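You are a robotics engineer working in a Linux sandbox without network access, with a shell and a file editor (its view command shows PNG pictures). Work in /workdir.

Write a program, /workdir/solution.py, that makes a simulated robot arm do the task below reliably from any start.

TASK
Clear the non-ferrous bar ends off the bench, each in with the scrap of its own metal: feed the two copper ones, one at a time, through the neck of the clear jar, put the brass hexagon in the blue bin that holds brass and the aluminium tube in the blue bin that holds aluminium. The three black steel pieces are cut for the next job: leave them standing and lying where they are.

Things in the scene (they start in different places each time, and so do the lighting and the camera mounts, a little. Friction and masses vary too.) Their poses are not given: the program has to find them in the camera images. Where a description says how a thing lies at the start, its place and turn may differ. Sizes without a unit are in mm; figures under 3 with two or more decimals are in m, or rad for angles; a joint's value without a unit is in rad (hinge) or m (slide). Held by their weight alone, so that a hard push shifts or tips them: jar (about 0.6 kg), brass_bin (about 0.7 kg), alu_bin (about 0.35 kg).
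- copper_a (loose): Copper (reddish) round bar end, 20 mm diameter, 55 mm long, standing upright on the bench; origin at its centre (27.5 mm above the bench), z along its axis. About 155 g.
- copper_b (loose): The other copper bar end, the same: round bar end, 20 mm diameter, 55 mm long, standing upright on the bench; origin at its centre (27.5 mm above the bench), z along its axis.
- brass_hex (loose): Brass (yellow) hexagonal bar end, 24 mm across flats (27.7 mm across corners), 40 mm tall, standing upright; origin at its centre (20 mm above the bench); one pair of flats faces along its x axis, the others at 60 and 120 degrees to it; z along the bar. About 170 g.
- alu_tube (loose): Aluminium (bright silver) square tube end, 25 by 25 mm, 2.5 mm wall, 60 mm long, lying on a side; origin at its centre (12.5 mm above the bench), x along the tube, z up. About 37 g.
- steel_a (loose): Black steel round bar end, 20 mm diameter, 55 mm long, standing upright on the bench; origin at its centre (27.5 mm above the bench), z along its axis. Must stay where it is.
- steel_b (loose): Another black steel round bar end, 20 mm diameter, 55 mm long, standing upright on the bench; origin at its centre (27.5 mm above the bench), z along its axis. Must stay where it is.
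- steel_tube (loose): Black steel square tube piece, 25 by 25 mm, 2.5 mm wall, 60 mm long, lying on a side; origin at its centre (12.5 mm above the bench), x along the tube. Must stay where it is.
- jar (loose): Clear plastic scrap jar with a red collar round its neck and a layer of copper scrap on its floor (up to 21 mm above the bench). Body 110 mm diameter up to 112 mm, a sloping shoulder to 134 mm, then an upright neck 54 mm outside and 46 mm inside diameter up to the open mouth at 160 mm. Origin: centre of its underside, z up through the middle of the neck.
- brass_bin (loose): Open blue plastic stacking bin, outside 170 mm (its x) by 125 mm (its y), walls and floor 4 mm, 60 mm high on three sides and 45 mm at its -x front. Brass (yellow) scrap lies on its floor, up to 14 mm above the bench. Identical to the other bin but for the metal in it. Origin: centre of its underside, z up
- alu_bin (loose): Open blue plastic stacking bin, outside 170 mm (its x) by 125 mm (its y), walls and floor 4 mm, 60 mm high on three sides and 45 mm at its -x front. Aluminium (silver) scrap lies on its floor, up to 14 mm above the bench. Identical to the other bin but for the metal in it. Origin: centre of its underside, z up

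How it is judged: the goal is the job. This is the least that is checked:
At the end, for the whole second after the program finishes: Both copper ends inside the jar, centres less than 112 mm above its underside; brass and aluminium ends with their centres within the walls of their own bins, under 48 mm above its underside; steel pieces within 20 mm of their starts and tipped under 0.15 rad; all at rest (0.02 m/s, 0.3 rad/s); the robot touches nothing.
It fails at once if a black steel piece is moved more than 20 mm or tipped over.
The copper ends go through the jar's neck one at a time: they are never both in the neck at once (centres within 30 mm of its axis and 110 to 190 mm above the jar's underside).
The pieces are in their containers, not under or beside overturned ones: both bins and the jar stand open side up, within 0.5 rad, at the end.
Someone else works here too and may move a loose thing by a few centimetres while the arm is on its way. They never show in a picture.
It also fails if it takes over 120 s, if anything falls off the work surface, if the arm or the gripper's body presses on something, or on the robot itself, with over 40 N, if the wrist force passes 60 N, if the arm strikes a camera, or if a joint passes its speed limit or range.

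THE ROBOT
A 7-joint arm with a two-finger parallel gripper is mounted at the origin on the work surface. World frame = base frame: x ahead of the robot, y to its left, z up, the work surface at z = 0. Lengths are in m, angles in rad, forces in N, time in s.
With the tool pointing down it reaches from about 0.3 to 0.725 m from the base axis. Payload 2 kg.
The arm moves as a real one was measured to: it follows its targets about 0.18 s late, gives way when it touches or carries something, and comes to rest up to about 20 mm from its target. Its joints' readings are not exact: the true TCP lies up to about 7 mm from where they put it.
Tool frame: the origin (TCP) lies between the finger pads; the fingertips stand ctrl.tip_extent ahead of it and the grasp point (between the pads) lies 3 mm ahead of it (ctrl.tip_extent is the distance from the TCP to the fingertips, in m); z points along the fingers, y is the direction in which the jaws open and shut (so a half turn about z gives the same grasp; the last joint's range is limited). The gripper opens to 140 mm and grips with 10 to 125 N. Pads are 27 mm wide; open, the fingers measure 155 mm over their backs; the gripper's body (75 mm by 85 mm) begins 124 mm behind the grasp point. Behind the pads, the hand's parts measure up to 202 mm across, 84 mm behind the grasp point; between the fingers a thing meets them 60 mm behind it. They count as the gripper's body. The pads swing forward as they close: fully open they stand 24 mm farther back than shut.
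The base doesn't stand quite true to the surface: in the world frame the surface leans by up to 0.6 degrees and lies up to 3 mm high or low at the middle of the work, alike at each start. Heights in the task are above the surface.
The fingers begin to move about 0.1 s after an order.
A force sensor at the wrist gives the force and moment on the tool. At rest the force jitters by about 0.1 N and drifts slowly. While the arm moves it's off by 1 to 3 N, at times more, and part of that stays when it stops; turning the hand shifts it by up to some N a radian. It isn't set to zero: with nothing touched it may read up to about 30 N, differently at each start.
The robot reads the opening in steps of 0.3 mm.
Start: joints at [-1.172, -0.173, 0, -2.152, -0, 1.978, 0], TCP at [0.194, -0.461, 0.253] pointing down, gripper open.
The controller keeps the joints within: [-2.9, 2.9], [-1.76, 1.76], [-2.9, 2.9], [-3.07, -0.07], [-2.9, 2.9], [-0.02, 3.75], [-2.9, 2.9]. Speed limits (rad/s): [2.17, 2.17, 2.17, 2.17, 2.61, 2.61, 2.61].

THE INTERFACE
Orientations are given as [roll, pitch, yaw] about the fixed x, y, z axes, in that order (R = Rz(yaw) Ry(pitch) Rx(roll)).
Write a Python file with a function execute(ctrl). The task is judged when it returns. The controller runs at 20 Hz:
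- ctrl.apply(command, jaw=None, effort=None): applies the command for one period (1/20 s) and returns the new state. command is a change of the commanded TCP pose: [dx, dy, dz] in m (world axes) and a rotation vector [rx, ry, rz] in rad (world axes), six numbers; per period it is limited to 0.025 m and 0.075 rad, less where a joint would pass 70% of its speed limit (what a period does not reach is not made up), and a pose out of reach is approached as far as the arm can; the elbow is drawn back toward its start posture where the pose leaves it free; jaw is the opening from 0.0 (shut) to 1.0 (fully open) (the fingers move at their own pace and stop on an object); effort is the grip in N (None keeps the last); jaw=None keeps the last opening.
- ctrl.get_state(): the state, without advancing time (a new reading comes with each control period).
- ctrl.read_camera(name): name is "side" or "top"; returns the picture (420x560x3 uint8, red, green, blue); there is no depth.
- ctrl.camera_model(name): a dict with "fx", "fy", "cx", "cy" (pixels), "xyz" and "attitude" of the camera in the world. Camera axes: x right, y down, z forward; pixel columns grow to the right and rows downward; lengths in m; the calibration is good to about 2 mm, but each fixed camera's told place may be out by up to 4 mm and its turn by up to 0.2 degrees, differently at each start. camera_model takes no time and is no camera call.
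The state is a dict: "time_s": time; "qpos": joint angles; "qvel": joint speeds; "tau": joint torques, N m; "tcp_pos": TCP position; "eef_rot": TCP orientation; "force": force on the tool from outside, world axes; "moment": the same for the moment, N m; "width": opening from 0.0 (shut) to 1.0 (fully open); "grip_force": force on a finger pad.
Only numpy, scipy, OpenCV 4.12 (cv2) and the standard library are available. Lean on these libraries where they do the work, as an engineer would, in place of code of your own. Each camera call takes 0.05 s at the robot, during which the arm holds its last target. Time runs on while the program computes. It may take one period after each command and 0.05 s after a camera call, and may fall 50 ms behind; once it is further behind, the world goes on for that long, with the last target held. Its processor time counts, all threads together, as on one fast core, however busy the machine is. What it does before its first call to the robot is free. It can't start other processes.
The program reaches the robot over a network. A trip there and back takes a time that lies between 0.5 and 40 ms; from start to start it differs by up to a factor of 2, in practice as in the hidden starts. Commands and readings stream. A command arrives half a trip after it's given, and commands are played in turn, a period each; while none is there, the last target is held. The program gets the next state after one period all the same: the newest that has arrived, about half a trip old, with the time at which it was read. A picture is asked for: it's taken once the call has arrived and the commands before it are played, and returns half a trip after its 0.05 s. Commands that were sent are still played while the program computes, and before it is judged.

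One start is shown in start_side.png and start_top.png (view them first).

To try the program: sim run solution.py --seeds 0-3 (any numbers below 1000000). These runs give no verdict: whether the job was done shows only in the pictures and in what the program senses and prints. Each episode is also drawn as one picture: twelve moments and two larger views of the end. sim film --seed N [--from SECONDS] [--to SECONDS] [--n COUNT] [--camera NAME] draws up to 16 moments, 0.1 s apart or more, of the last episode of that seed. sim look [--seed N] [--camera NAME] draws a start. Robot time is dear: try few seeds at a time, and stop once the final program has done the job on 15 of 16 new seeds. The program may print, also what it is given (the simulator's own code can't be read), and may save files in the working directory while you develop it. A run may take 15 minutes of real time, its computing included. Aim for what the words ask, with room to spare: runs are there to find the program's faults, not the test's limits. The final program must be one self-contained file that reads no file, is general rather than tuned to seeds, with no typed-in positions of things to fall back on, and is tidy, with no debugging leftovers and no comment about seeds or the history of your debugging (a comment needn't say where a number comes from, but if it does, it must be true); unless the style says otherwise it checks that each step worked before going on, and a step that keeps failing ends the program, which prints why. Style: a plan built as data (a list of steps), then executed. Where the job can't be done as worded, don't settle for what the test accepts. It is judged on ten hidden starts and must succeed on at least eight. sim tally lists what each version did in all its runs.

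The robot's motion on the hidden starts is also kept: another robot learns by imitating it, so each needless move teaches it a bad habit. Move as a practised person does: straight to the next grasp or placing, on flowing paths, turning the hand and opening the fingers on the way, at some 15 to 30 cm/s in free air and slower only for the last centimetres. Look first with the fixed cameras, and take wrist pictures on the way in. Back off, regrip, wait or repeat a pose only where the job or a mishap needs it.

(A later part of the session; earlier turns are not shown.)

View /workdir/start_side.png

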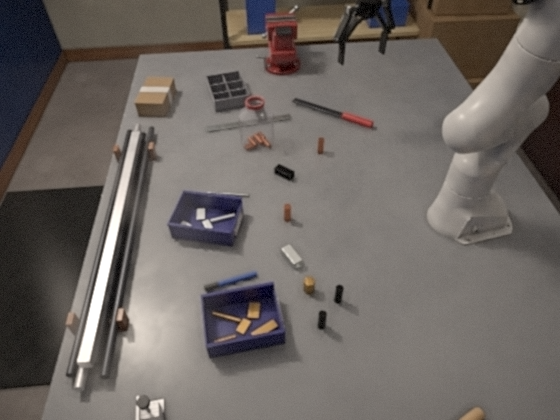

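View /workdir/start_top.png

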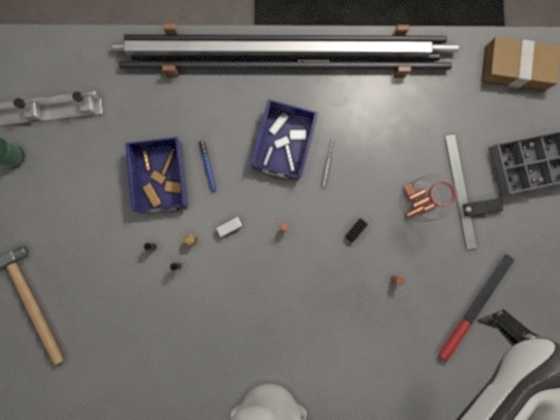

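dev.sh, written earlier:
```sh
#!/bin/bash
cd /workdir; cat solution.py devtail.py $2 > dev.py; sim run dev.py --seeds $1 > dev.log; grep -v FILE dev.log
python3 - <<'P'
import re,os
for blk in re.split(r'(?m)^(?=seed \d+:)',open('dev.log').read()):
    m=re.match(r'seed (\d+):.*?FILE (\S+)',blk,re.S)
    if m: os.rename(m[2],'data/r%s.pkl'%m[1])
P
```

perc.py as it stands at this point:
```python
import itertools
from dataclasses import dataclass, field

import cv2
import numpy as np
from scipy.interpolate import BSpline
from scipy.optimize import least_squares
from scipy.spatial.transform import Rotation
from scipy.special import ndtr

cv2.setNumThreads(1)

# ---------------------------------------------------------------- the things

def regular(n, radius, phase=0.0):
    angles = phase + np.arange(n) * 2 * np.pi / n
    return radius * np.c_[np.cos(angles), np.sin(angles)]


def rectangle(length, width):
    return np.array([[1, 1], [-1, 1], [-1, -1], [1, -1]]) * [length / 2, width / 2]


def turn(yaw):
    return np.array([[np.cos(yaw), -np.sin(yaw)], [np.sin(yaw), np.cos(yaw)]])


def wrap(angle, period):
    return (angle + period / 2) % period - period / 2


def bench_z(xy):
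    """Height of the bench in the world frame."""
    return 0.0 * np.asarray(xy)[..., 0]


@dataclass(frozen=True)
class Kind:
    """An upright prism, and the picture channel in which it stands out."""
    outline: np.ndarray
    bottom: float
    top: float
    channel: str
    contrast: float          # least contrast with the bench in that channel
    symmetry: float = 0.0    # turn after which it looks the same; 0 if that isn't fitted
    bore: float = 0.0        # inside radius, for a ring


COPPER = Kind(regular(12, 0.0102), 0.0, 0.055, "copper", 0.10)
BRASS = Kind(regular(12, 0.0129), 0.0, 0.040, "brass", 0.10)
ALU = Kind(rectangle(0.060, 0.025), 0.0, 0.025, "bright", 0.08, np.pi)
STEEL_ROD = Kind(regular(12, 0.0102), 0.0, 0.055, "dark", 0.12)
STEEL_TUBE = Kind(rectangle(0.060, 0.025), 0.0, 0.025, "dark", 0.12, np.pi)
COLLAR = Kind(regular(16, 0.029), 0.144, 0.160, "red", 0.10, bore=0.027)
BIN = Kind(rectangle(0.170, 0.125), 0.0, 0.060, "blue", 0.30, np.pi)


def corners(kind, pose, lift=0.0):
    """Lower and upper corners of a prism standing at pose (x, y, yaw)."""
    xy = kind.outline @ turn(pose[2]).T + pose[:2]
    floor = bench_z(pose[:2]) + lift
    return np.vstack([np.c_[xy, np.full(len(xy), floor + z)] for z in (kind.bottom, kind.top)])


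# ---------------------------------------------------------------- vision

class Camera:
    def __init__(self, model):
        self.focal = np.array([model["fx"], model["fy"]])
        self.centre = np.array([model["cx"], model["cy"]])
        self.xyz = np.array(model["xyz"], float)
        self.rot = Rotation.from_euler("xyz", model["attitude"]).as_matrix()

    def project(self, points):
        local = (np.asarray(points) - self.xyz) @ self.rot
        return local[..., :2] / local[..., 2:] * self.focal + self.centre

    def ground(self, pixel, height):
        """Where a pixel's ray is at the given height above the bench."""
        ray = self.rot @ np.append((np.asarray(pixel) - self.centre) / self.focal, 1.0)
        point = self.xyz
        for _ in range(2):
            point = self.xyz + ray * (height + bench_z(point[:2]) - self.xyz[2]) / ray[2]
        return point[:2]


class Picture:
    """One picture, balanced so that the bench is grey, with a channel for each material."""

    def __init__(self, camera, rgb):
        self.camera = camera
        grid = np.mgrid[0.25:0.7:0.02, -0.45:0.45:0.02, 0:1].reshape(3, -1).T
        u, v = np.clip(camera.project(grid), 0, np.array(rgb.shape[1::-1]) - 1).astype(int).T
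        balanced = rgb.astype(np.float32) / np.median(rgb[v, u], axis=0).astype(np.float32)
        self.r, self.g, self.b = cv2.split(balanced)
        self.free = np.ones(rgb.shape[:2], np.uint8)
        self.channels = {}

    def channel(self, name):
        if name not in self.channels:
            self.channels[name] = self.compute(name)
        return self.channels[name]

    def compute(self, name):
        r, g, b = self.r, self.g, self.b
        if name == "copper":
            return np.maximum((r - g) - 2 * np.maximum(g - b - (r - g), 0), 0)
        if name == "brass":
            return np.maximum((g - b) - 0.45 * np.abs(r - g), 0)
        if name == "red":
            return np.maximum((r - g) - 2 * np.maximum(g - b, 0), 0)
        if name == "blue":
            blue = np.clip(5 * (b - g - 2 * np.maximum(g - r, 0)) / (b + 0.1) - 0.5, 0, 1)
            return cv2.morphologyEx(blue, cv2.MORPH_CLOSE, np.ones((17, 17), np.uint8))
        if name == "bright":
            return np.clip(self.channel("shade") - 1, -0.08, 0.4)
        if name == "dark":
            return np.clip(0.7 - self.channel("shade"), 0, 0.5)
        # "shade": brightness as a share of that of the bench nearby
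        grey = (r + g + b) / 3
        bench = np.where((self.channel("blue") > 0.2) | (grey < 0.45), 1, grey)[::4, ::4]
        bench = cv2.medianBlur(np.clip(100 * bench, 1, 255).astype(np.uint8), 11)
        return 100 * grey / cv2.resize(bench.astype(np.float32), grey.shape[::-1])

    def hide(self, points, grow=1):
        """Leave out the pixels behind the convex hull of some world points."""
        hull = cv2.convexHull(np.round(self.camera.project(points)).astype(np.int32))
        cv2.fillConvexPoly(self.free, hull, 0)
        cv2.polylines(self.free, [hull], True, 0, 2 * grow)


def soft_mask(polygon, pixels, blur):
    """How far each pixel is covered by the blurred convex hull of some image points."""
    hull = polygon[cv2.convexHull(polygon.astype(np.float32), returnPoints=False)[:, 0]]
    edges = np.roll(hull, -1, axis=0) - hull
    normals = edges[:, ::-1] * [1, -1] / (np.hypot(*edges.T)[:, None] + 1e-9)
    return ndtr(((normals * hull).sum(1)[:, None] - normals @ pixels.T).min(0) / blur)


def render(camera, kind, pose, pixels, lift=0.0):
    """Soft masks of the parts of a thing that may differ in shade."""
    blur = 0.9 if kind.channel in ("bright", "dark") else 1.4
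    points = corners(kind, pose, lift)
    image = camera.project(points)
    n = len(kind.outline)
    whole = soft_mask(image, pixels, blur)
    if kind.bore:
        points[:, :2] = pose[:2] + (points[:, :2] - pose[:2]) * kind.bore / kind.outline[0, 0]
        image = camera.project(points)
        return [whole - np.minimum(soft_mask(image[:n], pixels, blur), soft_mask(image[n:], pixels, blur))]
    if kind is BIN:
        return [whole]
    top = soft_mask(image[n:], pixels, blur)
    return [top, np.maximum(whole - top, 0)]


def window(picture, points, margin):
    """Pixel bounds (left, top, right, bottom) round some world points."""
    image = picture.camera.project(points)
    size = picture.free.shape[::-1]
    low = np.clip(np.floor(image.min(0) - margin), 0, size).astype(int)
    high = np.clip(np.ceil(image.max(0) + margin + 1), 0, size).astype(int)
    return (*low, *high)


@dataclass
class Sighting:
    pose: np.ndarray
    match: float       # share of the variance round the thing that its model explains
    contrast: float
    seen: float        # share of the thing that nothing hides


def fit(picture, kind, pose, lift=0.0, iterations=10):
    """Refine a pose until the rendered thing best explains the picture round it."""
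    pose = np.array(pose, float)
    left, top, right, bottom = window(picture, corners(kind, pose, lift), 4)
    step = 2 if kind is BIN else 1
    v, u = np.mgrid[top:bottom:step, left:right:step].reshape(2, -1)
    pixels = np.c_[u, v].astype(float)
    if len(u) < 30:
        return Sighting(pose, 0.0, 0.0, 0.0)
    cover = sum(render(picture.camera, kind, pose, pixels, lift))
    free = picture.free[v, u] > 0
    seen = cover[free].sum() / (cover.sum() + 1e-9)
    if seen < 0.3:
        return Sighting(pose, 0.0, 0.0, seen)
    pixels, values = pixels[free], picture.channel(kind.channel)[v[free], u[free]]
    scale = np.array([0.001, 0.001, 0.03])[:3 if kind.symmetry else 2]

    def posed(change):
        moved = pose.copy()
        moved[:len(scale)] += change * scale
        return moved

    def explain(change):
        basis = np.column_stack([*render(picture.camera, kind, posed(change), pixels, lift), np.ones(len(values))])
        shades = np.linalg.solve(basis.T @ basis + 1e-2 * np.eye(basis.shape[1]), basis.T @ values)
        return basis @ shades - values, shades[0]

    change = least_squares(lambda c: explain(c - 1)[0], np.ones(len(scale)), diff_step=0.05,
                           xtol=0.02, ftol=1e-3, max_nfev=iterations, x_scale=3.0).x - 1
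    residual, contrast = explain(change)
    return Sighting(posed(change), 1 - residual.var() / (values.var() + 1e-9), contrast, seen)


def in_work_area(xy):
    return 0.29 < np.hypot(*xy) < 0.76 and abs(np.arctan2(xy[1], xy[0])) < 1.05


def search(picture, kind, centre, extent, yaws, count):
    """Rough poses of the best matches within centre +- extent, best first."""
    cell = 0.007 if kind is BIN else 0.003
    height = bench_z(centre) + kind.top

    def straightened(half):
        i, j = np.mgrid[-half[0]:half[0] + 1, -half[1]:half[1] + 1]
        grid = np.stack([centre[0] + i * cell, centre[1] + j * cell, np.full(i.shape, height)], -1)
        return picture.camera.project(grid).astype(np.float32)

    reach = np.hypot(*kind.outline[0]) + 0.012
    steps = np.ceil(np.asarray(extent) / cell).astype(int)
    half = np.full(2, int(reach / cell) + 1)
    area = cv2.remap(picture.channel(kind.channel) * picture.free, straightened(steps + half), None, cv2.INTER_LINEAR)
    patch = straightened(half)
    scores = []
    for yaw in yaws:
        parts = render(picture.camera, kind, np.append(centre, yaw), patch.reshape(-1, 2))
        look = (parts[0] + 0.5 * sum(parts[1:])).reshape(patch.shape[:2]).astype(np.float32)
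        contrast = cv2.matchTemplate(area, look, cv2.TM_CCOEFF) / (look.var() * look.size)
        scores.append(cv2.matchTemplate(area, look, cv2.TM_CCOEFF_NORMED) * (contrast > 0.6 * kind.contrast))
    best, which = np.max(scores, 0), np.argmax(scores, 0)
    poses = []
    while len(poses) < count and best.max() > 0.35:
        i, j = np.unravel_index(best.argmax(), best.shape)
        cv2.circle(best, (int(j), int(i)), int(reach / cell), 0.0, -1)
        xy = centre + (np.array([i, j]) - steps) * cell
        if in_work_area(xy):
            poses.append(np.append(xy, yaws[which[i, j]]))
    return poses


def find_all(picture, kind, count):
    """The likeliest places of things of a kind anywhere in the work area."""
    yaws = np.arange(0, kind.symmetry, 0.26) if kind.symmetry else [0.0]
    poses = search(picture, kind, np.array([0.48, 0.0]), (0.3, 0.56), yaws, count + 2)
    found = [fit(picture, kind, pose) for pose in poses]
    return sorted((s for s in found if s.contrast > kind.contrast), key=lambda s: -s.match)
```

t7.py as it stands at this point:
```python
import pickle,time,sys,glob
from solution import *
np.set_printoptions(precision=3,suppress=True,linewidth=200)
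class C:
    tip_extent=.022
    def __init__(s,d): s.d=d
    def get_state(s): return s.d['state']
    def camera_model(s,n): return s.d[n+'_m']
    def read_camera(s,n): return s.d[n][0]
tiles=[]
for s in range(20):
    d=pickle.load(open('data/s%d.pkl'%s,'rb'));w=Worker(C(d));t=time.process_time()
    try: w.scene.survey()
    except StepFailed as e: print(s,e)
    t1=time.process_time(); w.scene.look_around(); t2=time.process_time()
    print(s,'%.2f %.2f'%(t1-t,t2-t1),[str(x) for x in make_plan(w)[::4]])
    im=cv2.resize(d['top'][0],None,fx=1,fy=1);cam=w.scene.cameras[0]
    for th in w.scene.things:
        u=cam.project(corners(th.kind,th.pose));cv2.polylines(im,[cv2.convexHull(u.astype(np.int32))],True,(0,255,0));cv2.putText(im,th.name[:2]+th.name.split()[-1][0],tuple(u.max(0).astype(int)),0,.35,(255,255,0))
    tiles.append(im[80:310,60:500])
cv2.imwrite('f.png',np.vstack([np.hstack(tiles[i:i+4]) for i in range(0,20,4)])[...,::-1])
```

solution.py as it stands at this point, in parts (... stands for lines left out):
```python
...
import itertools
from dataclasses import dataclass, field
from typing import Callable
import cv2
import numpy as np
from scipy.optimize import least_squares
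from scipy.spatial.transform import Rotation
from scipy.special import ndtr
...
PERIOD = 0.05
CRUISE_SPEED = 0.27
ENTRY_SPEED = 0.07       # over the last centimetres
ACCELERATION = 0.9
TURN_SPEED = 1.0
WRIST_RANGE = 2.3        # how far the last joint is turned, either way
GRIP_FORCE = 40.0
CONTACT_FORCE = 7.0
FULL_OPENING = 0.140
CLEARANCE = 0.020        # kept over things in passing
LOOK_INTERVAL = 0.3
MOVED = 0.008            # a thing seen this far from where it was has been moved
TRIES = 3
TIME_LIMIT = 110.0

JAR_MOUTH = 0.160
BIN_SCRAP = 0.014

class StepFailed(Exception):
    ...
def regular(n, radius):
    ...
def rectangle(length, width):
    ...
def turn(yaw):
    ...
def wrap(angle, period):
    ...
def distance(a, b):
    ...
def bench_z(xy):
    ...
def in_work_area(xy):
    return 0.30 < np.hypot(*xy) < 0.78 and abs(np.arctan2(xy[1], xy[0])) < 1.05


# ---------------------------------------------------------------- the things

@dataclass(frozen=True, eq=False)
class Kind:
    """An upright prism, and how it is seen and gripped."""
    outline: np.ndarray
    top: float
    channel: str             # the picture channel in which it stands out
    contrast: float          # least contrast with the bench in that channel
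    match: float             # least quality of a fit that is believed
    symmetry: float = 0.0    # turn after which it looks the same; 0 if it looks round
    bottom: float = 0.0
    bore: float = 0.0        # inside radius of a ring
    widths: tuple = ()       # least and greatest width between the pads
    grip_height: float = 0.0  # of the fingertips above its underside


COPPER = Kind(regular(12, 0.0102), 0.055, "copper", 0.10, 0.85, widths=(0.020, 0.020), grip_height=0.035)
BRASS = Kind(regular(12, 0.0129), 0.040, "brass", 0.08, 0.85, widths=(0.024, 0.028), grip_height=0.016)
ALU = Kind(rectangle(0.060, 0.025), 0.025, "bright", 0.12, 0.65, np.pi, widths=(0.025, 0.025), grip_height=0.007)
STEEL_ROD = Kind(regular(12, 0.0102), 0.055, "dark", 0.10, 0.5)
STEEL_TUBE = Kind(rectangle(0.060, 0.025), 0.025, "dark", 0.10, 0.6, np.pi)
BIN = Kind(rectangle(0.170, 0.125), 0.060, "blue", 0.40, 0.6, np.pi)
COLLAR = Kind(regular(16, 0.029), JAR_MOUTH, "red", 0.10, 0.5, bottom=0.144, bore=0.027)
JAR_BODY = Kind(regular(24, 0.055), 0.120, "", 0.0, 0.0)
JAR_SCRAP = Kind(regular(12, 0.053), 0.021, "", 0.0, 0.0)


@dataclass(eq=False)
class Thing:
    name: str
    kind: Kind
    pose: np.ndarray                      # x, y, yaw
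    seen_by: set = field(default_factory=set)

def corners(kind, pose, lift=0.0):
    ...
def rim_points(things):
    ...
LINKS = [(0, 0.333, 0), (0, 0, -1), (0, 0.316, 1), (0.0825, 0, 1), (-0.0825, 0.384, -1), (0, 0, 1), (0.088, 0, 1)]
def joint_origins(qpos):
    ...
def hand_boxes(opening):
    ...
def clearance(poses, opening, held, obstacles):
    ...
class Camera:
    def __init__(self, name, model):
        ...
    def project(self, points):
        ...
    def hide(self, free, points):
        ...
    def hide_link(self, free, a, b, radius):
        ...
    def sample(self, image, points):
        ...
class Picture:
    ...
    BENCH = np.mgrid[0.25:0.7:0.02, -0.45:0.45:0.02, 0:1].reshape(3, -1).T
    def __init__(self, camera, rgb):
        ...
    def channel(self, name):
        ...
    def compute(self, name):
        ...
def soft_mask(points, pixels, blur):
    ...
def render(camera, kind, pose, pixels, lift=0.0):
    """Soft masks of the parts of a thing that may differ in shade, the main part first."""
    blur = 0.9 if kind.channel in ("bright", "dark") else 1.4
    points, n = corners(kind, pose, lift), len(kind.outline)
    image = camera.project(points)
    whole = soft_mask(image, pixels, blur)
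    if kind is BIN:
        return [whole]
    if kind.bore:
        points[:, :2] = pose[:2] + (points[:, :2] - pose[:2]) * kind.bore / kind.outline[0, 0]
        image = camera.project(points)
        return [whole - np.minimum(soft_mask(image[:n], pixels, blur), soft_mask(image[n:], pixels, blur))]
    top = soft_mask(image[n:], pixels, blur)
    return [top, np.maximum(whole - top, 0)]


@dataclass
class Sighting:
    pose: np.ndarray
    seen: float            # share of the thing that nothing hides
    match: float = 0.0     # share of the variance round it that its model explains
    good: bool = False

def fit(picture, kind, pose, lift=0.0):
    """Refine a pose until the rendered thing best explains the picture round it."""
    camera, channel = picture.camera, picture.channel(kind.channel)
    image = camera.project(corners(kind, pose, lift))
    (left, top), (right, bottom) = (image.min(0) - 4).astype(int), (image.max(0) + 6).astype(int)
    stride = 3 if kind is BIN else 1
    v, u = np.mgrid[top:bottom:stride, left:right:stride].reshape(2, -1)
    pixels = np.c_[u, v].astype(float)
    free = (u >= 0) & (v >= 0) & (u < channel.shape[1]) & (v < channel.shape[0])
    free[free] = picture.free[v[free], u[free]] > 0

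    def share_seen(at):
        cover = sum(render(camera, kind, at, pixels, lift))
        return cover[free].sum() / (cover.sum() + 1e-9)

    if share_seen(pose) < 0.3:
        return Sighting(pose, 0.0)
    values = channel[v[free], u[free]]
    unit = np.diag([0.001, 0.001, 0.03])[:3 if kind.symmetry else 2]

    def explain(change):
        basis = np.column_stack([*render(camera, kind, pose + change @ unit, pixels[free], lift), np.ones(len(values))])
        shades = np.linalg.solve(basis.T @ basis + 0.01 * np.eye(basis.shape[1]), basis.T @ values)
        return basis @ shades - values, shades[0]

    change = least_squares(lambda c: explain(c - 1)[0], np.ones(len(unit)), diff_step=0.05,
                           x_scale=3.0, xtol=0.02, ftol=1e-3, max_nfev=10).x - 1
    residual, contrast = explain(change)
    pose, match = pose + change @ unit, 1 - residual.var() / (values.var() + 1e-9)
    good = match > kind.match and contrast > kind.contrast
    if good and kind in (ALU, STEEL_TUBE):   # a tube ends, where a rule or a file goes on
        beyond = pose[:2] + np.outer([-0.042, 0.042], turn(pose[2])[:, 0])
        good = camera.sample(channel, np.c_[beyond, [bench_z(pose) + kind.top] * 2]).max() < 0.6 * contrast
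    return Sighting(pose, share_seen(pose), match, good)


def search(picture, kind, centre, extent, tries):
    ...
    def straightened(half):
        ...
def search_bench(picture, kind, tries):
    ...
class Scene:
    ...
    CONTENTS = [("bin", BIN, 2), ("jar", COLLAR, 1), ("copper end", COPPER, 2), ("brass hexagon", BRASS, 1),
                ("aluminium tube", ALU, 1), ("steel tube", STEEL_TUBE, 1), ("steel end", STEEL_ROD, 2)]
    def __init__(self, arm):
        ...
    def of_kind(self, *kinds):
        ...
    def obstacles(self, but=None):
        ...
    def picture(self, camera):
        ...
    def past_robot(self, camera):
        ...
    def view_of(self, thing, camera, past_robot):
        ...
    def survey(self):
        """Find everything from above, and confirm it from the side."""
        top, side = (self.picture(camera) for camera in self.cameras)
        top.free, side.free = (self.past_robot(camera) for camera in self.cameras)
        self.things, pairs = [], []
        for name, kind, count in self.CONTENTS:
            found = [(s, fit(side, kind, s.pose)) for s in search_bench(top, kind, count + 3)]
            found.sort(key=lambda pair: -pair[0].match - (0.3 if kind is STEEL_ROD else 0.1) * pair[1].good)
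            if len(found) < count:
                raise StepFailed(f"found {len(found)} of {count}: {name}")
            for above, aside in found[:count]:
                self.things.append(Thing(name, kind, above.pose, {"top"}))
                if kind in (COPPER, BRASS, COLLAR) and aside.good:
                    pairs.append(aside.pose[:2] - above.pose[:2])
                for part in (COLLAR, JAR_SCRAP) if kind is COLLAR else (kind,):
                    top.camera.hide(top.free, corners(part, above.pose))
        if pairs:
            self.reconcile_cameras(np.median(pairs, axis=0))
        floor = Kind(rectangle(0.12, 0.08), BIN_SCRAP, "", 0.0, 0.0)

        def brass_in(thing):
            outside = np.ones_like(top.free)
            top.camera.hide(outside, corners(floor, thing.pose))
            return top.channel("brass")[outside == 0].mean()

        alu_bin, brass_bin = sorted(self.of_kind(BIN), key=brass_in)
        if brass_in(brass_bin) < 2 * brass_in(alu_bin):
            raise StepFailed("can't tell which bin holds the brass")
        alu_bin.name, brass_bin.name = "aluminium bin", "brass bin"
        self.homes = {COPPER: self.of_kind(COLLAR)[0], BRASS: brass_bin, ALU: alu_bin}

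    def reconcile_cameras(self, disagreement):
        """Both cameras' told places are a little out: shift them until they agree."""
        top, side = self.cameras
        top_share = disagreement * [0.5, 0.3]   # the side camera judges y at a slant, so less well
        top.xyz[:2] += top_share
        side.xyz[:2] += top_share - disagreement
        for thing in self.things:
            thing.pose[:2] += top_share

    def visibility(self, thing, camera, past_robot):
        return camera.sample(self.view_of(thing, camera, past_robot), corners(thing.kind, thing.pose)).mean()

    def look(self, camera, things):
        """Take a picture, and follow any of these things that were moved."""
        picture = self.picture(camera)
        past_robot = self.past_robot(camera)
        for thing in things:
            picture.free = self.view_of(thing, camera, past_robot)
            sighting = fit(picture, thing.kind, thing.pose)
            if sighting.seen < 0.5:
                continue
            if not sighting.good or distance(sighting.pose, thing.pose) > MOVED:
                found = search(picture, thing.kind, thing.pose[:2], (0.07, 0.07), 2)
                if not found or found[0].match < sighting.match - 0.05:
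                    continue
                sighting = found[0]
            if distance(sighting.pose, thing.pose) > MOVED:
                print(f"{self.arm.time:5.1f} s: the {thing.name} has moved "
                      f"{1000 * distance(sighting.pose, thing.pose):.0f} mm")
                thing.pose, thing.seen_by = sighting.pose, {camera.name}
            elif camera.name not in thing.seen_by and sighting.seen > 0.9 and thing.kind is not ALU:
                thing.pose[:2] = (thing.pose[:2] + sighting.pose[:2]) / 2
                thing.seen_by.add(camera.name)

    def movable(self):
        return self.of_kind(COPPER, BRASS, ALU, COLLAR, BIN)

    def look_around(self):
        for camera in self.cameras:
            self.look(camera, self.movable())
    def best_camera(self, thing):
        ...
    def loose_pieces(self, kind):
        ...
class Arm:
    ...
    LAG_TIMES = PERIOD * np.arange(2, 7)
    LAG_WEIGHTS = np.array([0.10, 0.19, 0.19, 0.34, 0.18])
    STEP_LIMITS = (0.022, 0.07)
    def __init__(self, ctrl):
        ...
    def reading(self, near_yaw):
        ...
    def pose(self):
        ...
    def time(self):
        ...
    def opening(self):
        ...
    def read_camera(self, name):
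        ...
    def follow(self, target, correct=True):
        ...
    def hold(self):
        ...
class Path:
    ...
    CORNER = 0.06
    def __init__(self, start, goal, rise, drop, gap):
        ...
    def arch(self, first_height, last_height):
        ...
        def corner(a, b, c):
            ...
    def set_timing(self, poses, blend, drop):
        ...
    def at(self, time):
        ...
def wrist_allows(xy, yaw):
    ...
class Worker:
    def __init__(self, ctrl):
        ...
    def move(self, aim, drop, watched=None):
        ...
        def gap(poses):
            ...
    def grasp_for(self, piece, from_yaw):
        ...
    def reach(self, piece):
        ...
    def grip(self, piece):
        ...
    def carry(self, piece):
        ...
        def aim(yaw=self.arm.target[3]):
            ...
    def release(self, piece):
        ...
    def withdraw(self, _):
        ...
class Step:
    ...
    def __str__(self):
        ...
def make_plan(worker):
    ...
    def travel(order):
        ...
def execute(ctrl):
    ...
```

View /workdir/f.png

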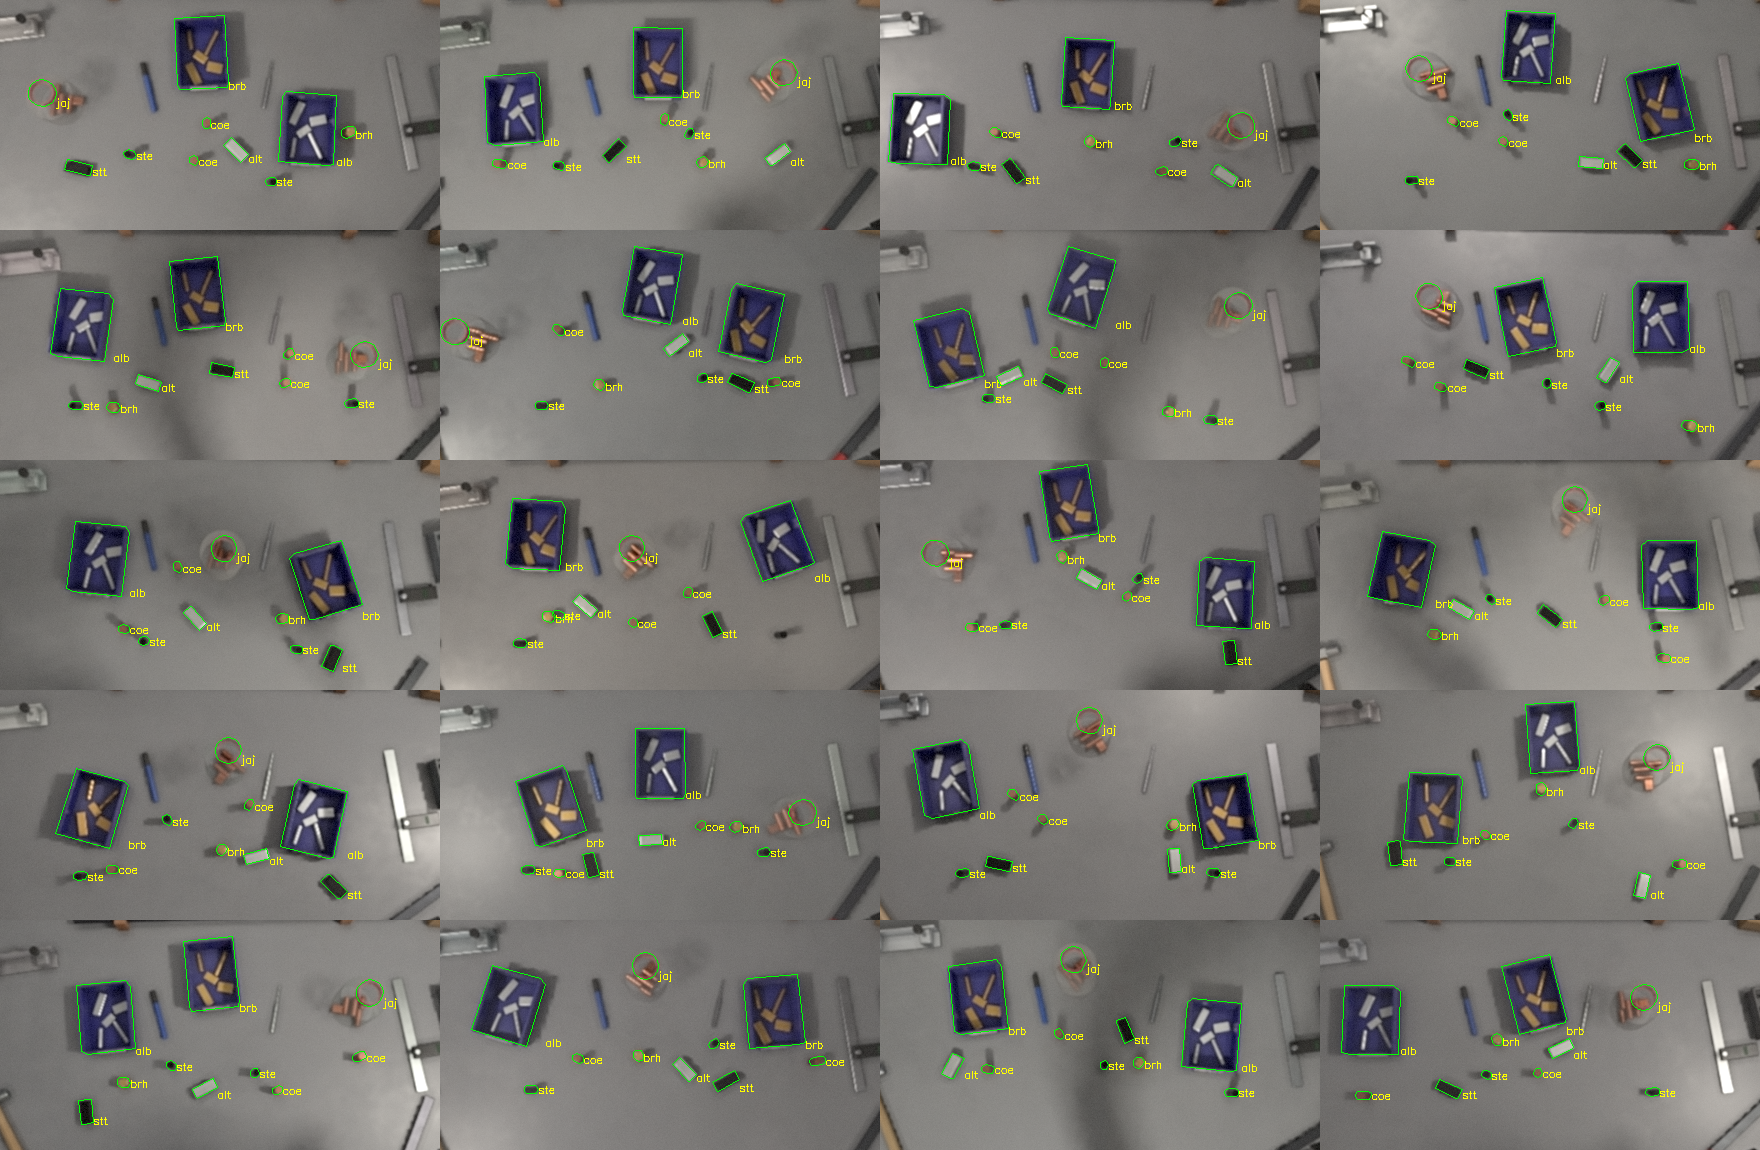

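```bash
cd /workdir; python3 - <<'E'
s=open('solution.py').read()
def rep(a,b):
    global s
    assert s.count(a)==1,a
    s=s.replace(a,b)
rep("    seen_by: set = field(default_factory=set)\n","    bias: dict = field(default_factory=dict)   # how far from that each camera places it\n")
rep("    pose: np.ndarray                      # x, y, yaw","    pose: np.ndarray                           # x, y, yaw")
rep("    good: bool = False\n","    contrast: float = 0.0\n    good: bool = False\n")
rep("return basis @ shades - values, shades[0]","return basis @ shades - values, np.average(shades[:-1], weights=basis[:, :-1].sum(0) + 1e-9)")
rep("Sighting(pose, share_seen(pose), match, good)","Sighting(pose, share_seen(pose), match, contrast, good)")
rep('"bright", 0.12','"bright", 0.08')
a=s.index("        top.free, side.free = ");b=s.index("        floor = Kind(")
s=s[:a]+'''        top.free, past_robot = (self.past_robot(camera) for camera in self.cameras)
        self.things = []
        for name, kind, count in self.CONTENTS:
            found = search_bench(top, kind, count + 4)
            if kind in (STEEL_ROD, STEEL_TUBE):   # shadows are paler, and lie flat
                found.sort(key=lambda above: -sum(s.match * s.contrast for s in (above, fit(side, kind, above.pose))))
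            if len(found) < count:
                raise StepFailed(f"found {len(found)} of {count}: {name}")
            for sighting in found[:count]:
                self.things.append(Thing(name, kind, sighting.pose))
                for part in (COLLAR, JAR_SCRAP) if kind is COLLAR else (kind,):
                    top.camera.hide(top.free, corners(part, sighting.pose))
        self.merge_side_view(side, past_robot)
'''+s[b:]
a=s.index("    def reconcile_cameras");b=s.index("    def visibility")
s=s[:a]+'''    def merge_side_view(self, side, past_robot):
        """Both cameras' told places are a little out: meet in between, and note what each still differs by."""
        differences = {}
        for thing in self.movable():
            side.free = self.view_of(thing, side.camera, past_robot)
            sighting = fit(side, thing.kind, thing.pose)
            if sighting.good and sighting.seen > 0.85 and distance(sighting.pose, thing.pose) < 0.025:
                differences[thing] = sighting.pose[:2] - thing.pose[:2]
        sharp = [d for thing, d in differences.items() if thing.kind in (COPPER, BRASS, COLLAR)]
        common = np.median(sharp, axis=0) if sharp else np.zeros(2)
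        side_weight = np.array([0.5, 0.3])   # the side camera judges y at a slant, so less well
        self.cameras[0].xyz[:2] += side_weight * common
        self.cameras[1].xyz[:2] -= (1 - side_weight) * common
        for thing in self.things:
            thing.pose[:2] += side_weight * common
            if thing in differences:
                thing.bias["side"] = differences[thing] - common

'''+s[b:]
a=s.index("            if not sighting.good or distance(");b=s.index("    def movable")
s=s[:a]+'''            bias = np.append(thing.bias.get(camera.name, np.zeros(2)), 0)

            def shifted(s):
                sharp = s.seen > 0.85 and thing.kind in (COPPER, BRASS, COLLAR)
                return distance(s.pose - bias, thing.pose) > MOVED * (1 if sharp else 1.5)

            if sighting.good and not shifted(sighting):
                continue
            found = search(picture, thing.kind, thing.pose[:2], (0.07, 0.07), 2)
            if found and found[0].match > sighting.match - 0.05 and shifted(found[0]):
                print(f"{self.arm.time:5.1f} s: the {thing.name} was moved "
                      f"{1000 * distance(found[0].pose - bias, thing.pose):.0f} mm")
                thing.pose = found[0].pose - bias

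'''+s[b:]
rep("MOVED = 0.008 ","MOVED = 0.007 ")
open('solution.py','w').write(s)
s=open('t7.py').read()
s=s.replace("[str(x) for x in make_plan(w)[::4]]","[(t.name[:3],t.pose[:2]) for t in w.scene.of_kind(STEEL_ROD)],[(t.name[:3],(t.bias.get('side',np.full(2,np.nan))*1e3).round().tolist()) for t in w.scene.movable()]")
open('t7.py','w').write(s)
E
OMP_NUM_THREADS=1 python3 t7.py; ./dev.sh 0-3
```

```text
0 0.36 0.09 [('ste', array([0.442, 0.196])), ('ste', array([ 0.373, -0.155]))] [('alu', [-1.0, 5.0]), ('bra', [-4.0, 2.0]), ('jar', [-2.0, -3.0]), ('cop', [0.0, 1.0]), ('cop', [0.0, 0.0]), ('bra', [nan, nan]), ('alu', [nan, nan])]
1 0.35 0.09 [('ste', array([0.417, 0.239])), ('ste', array([ 0.493, -0.094]))] [('alu', [-1.0, -6.0]), ('bra', [-3.0, -0.0]), ('jar', [-1.0, -1.0]), ('cop', [0.0, -0.0]), ('cop', [1.0, 0.0]), ('bra', [-0.0, 2.0]), ('alu', [nan, nan])]
2 0.36 0.09 [('ste', array([ 0.481, -0.221])), ('ste', array([0.41, 0.29]))] [('bra', [-4.0, 2.0]), ('alu', [-1.0, -3.0]), ('jar', [-0.0, 2.0]), ('cop', [-1.0, -1.0]), ('cop', [0.0, -2.0]), ('bra', [1.0, 1.0]), ('alu', [nan, nan])]
3 0.33 0.09 [('ste', array([0.349, 0.321])), ('ste', array([0.521, 0.081]))] [('bra', [-2.0, 3.0]), ('alu', [-1.0, 3.0]), ('jar', [0.0, -1.0]), ('cop', [-0.0, 1.0]), ('cop', [0.0, 2.0]), ('bra', [-1.0, -6.0]), ('alu', [nan, nan])]
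4 0.33 0.07 [('ste', array([0.389, 0.356])), ('ste', array([ 0.403, -0.344]))] [('alu', [-6.0, -7.0]), ('bra', [-4.0, -0.0]), ('jar', [-0.0, -0.0]), ('cop', [0.0, 0.0]), ('cop', [0.0, -1.0]), ('bra', [-2.0, 1.0]), ('alu', [-2.0, 1.0])]
5 0.36 0.08 [('ste', array([0.384, 0.272])), ('ste', array([ 0.447, -0.132]))] [('bra', [1.0, 6.0]), ('alu', [-0.0, 3.0]), ('jar', [-3.0, -2.0]), ('cop', [-0.0, 3.0]), ('cop', [2.0, -2.0]), ('bra', [0.0, 2.0]), ('alu', [-0.0, 3.0])]
6 0.36 0.08 [('ste', array([0.408, 0.249])), ('ste', array([ 0.361, -0.31 ]))] [('bra', [2.0, -5.0]), ('alu', [0.0, -2.0]), ('jar', [-1.0, -2.0]), ('cop', [2.0, 2.0]), ('cop', [1.0, 1.0]), ('bra', [-1.0, -1.0]), ('alu', [5.0, 5.0])]
7 0.38 0.08 [('ste', array([ 0.444, -0.023])), ('ste', array([ 0.391, -0.157]))] [('alu', [-1.0, 3.0]), ('bra', [-0.0, -0.0]), ('jar', [-0.0, -3.0]), ('cop', [0.0, 1.0]), ('cop', [-0.0, 2.0]), ('bra', [0.0, -1.0]), ('alu', [4.0, 3.0])]
8 0.34 0.07 [('ste', array([0.367, 0.151])), ('ste', array([ 0.355, -0.232]))] [('bra', [2.0, 1.0]), ('alu', [-0.0, -6.0]), ('jar', [1.0, -3.0]), ('cop', [0.0, 0.0]), ('cop', [-1.0, -0.0]), ('bra', [-0.0, 1.0]), ('alu', [3.0, 3.0])]
9 0.38 0.08 [('ste', array([ 0.387, -0.322])), ('ste', array([0.382, 0.337]))] [('alu', [-2.0, 8.0]), ('bra', [-5.0, -4.0]), ('jar', [-1.0, -0.0]), ('cop', [1.0, 2.0]), ('cop', [0.0, 0.0]), ('bra', [-0.0, -0.0]), ('alu', [1.0, -1.0])]
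10 0.37 0.08 [('ste', array([0.385, 0.207])), ('ste', array([ 0.514, -0.129]))] [('alu', [-0.0, 2.0]), ('bra', [-2.0, 1.0]), ('jar', [-2.0, -3.0]), ('cop', [-0.0, -1.0]), ('cop', [0.0, 1.0]), ('bra', [0.0, 3.0]), ('alu', [2.0, 2.0])]
11 0.37 0.08 [('ste', array([ 0.409, -0.304])), ('ste', array([0.483, 0.119]))] [('bra', [-1.0, -2.0]), ('alu', [-2.0, 1.0]), ('jar', [-0.0, -0.0]), ('cop', [0.0, 0.0]), ('cop', [-1.0, -5.0]), ('bra', [0.0, 4.0]), ('alu', [0.0, 5.0])]
12 0.35 0.09 [('ste', array([0.361, 0.321])), ('ste', array([0.503, 0.107]))] [('bra', [-1.0, -3.0]), ('alu', [2.0, 2.0]), ('jar', [0.0, -1.0]), ('cop', [-2.0, 0.0]), ('cop', [nan, nan]), ('bra', [0.0, 1.0]), ('alu', [0.0, 1.0])]
13 0.36 0.09 [('ste', array([0.373, 0.318])), ('ste', array([ 0.411, -0.282]))] [('alu', [-2.0, 4.0]), ('bra', [-2.0, -1.0]), ('jar', [1.0, -0.0]), ('cop', [0.0, -0.0]), ('cop', [-0.0, 0.0]), ('bra', [-0.0, 1.0]), ('alu', [nan, nan])]
14 0.35 0.09 [('ste', array([0.342, 0.315])), ('ste', array([ 0.357, -0.318]))] [('bra', [0.0, 2.0]), ('alu', [-0.0, -6.0]), ('jar', [-2.0, -3.0]), ('cop', [0.0, -0.0]), ('cop', [0.0, 0.0]), ('bra', [-0.0, 1.0]), ('alu', [nan, nan])]
15 0.38 0.09 [('ste', array([0.379, 0.223])), ('ste', array([ 0.482, -0.09 ]))] [('bra', [1.0, -4.0]), ('alu', [-4.0, -0.0]), ('jar', [-2.0, -1.0]), ('cop', [1.0, 1.0]), ('cop', [-1.0, -2.0]), ('bra', [1.0, 2.0]), ('alu', [nan, nan])]
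16 0.35 0.07 [('ste', array([ 0.455, -0.099])), ('ste', array([0.478, 0.114]))] [('alu', [-2.0, -3.0]), ('bra', [-3.0, 1.0]), ('jar', [-0.0, -3.0]), ('cop', [0.0, 0.0]), ('cop', [1.0, -0.0]), ('bra', [-1.0, 2.0]), ('alu', [0.0, 2.0])]
17 0.38 0.10 [('ste', array([ 0.512, -0.139])), ('ste', array([0.388, 0.32 ]))] [('bra', [-1.0, 2.0]), ('alu', [-2.0, -4.0]), ('jar', [-1.0, -1.0]), ('cop', [-0.0, 1.0]), ('cop', [0.0, -8.0]), ('bra', [0.0, 2.0]), ('alu', [nan, nan])]
  0.0 s: the aluminium tube was moved 12 mm
18 0.36 0.09 [('ste', array([ 0.443, -0.017])), ('ste', array([ 0.381, -0.341]))] [('alu', [-1.0, 0.0]), ('bra', [-2.0, -7.0]), ('jar', [-1.0, -3.0]), ('cop', [0.0, 0.0]), ('cop', [0.0, -0.0]), ('bra', [-0.0, 2.0]), ('alu', [-4.0, -11.0])]
19 0.33 0.06 [('ste', array([ 0.407, -0.317])), ('ste', array([0.449, 0.104]))] [('alu', [0.0, -2.0]), ('bra', [-1.0, 1.0]), ('jar', [-1.0, -4.0]), ('cop', [-0.0, -2.0]), ('cop', [0.0, 3.0]), ('bra', [1.0, 2.0]), ('alu', [1.0, 2.0])]
seed 0: ran (31.17 s, 0.51 s of it while the program computed)
  peaks (forces smoothed over 0.04 s; joint_speed as a share of its limit): {'wrist_N': 6.66, 'joint_speed': 0.56}
  printed:
      [4.2 grip brass hexagon w=24.6]
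      [10.7 grip copper end w=17.1]
      [17.2 grip copper end w=17.1]
      [23.9 grip aluminium tube w=22.8]
    Done
seed 1: ran (30.56 s, 0.43 s of it while the program computed)
  peaks (forces smoothed over 0.04 s; joint_speed as a share of its limit): {'wrist_N': 5.25, 'joint_speed': 0.58}
  printed:
      [3.2 grip aluminium tube w=22.8]
      [11.0 grip copper end w=17.1]
      [18.9 grip copper end w=17.1]
      [24.7 grip brass hexagon w=22.3]
    Done
seed 2: ran (30.7 s, 0.41 s of it while the program computed)
  peaks (forces smoothed over 0.04 s; joint_speed as a share of its limit): {'wrist_N': 6.83, 'joint_speed': 0.56}; upsets: ['copper_a was moved 19 mm at 2.0 s']
  printed:
      3.2 s: the copper end was moved 19 mm
      [3.5 grip aluminium tube w=22.8]
      [11.8 grip copper end w=17.1]
      [18.3 grip copper end w=17.3]
      [24.1 grip brass hexagon w=22.0]
    Done
seed 3: ran (29.71 s, 0.51 s of it while the program computed)
  peaks (forces smoothed over 0.04 s; joint_speed as a share of its limit): {'wrist_N': 6.49, 'joint_speed': 0.57}; upsets: ['copper_a was moved 25 mm at 7.3 s']
  printed:
      [3.5 grip brass hexagon w=22.8]
      7.5 s: the copper end was moved 25 mm
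      [9.5 grip copper end w=17.1]
      [15.7 grip copper end w=17.1]
      [22.4 grip aluminium tube w=22.8]
    Done
seed 0 drawn, picture: /workdir/pics/film_30_0.png
seed 1 drawn, picture: /workdir/pics/film_30_1.png
seed 2 drawn, picture: /workdir/pics/film_30_2.png
seed 3 drawn, picture: /workdir/pics/film_30_3.png
4 run
```

View /workdir/pics/film_30_0.png

```bash
cd /workdir; cat > an.py <<'E'
import pickle,sys
from solution import *
np.set_printoptions(precision=1,suppress=True,linewidth=200)
def tip(st):
    R=Rotation.from_euler('xyz',st['eef_rot']).as_matrix();return st['tcp_pos']+.022*R[:,2],R
def canvas(series,W=1800,H=230):
    out=[]
    for name,t,ys,lo,hi in series:
        im=np.full((H,W,3),255,np.uint8)
        for k in range(int(t[-1])+1): cv2.line(im,(int(k/t[-1]*W),0),(int(k/t[-1]*W),H),(225,225,225))
        cv2.line(im,(0,int(H*hi/(hi-lo))),(W,int(H*hi/(hi-lo))),(180,180,180))
        for y,c in zip(ys,[(0,0,255),(0,160,0),(255,0,0),(0,0,0)]):
            cv2.polylines(im,[np.c_[t/t[-1]*W,(hi-y)/(hi-lo)*H].astype(np.int32)],False,c,1,cv2.LINE_AA)
        cv2.putText(im,'%s [%g,%g]'%(name,lo,hi),(5,15),0,.5,(0,0,0));im[-1]=0;out.append(im)
    return np.vstack(out)
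if __name__=='__main__':
    m,ev=pickle.load(open('data/r%s.pkl'%sys.argv[1],'rb'))
    A=[e for e in ev if e[0]=='apply'];t=np.array([e[1]['time_s'] for e in A]);p=np.array([tip(e[1])[0] for e in A]);T=np.array([e[4] for e in A])
    v=np.linalg.norm(np.diff(p,axis=0),axis=1)/np.diff(t);f=np.array([e[1]['force'] for e in A]);f-=f[0]
    Td=np.column_stack([np.interp(t-.215,t,c) for c in T.T])
    cv2.imwrite('f.png',canvas([('xyz',t,p.T,-.5,.75),('z,w',t,[p[:,2],np.array([e[1]['width']*.14 for e in A])],0,.3),('speed',t[1:],[v],0,.4),('err',t,(p-Td[:,:3]).T*1e3,-15,15),('yaw,q7',t,[T[:,3],np.array([e[1]['qpos'][6] for e in A])],-3,3),('force',t,f.T,-10,10)]))
    last=None
    for e in ev:
        if e[0]=='apply': last=e
        if e[0]=='end': print('%.2f'%e[1]['time_s'],e[2:],(tip(e[1])[0]-last[4][:3])*1e3,np.degrees(tip(e[1])[1][:2,2]))
    print(['%s%.1f'%(e[2][0],e[1]['time_s']) for e in ev if e[0]=='pic'])
E
python3 an.py 3
```

View /workdir/f.png

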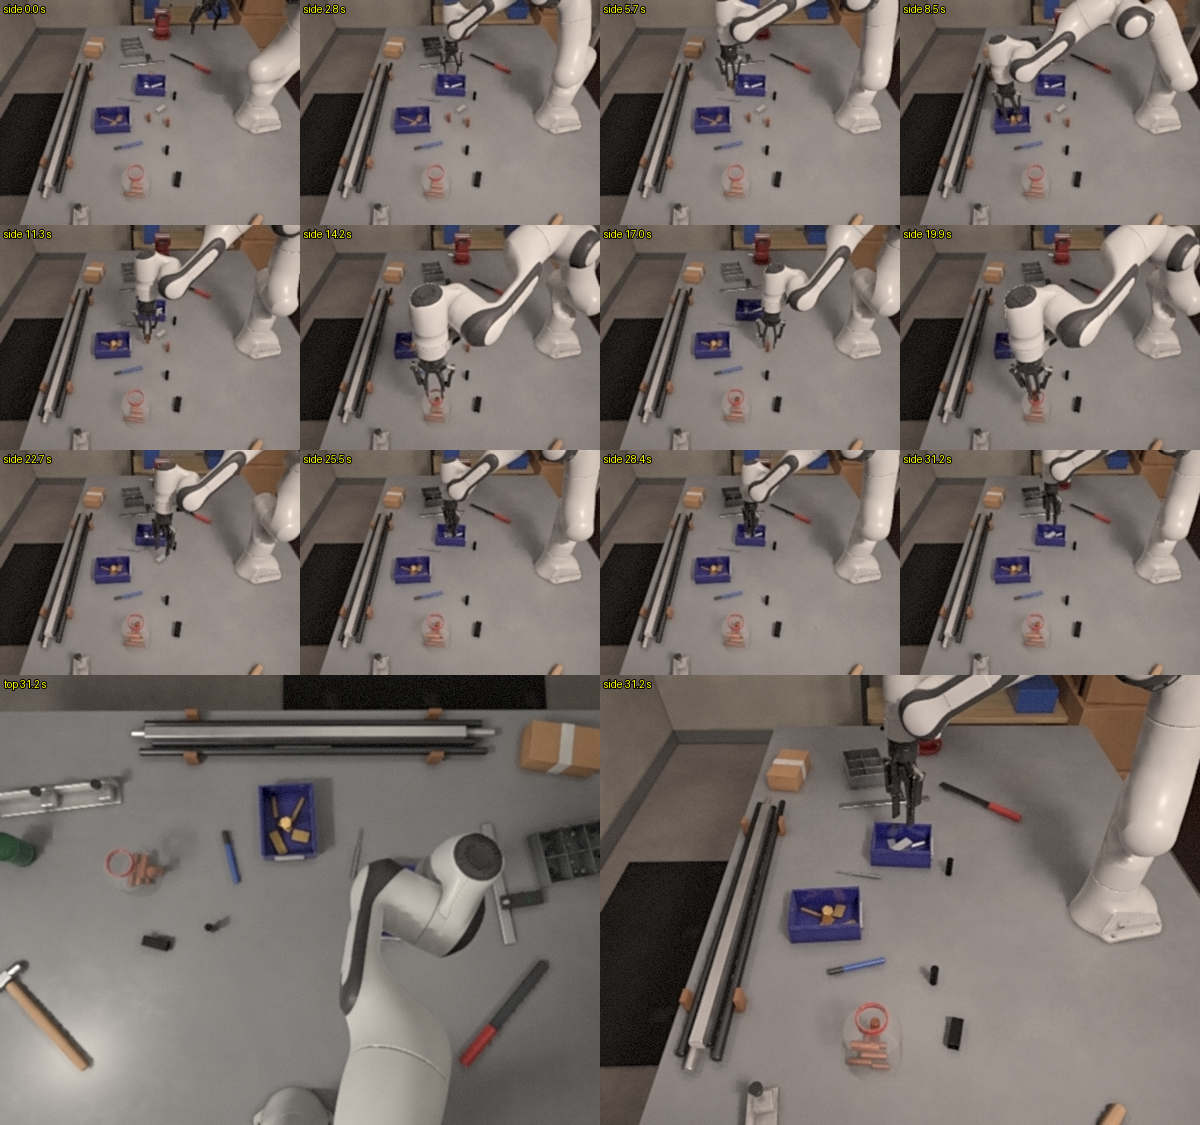

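```text
3.10 ('reach', 'brass hexagon') [ 0.8 -2.5  0.9] [-0.2 -0.2]
3.47 ('grip', 'brass hexagon') [ 0.4 -2.1 -0.1] [-0.2 -0.3]
5.97 ('carry', 'brass hexagon') [ 0.7 -2.7  0.3] [-0.2 -0.2]
6.23 ('release', 'brass hexagon') [ 1.3 -2.3 -0.5] [-0.1 -0.4]
9.14 ('reach', 'copper end') [-2.3 -0.6  0.6] [-0.2  0.2]
9.50 ('grip', 'copper end') [1.6 0.6 2.1] [0.1 0.2]
12.66 ('carry', 'copper end') [ 1.7 -2.3  0.9] [ 0.3 -0.7]
12.91 ('release', 'copper end') [ 0.8 -0.8  1.9] [ 0.3 -0.4]
15.32 ('reach', 'copper end') [-1.9  1.5  1.2] [-0.1  0.5]
15.68 ('grip', 'copper end') [0.7 1.8 2.1] [0.1 0.5]
18.48 ('carry', 'copper end') [ 2.3  0.8 -1.6] [-0.  -0.1]
18.68 ('release', 'copper end') [1.6 0.2 0.5] [ 0.1 -0.1]
21.99 ('reach', 'aluminium tube') [-2.4 -0.5  1.4] [-0.2 -0.3]
22.35 ('grip', 'aluminium tube') [ 2.4 -1.1  2.8] [ 0.1 -0.2]
26.71 ('carry', 'aluminium tube') [2.4 1.5 0.9] [0.3 0.1]
26.91 ('release', 'aluminium tube') [-0.4  0.2 -1.6] [ 0. -0.]
28.41 ('withdraw', '') [-2.3 -0.9 -1.5] [ 0.  -0.2]
['t0.1', 's0.1', 't0.6', 't0.8', 't1.1', 't1.4', 's1.8', 't3.2', 's3.3', 's3.6', 's3.9', 's4.2', 's4.5', 's4.8', 't6.1', 's6.1', 't6.9', 't7.2', 't7.5', 's7.8', 's8.1', 's8.4', 't9.2', 's9.3', 't9.7', 't9.9', 't10.2', 's10.6', 's10.9', 's11.2', 't12.8', 's12.8', 's13.0', 's13.3', 's13.6', 's13.9', 's14.2', 't15.4', 's15.5', 's15.8', 's16.1', 's16.4', 's16.7', 's17.0', 't18.6', 's18.6', 't19.7', 't20.0', 's20.3', 's20.6', 's20.9', 's21.2', 't22.1', 's22.1', 't22.7', 't23.0', 't23.3', 's23.6', 's23.9', 's24.2', 't26.8', 's26.9']
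```

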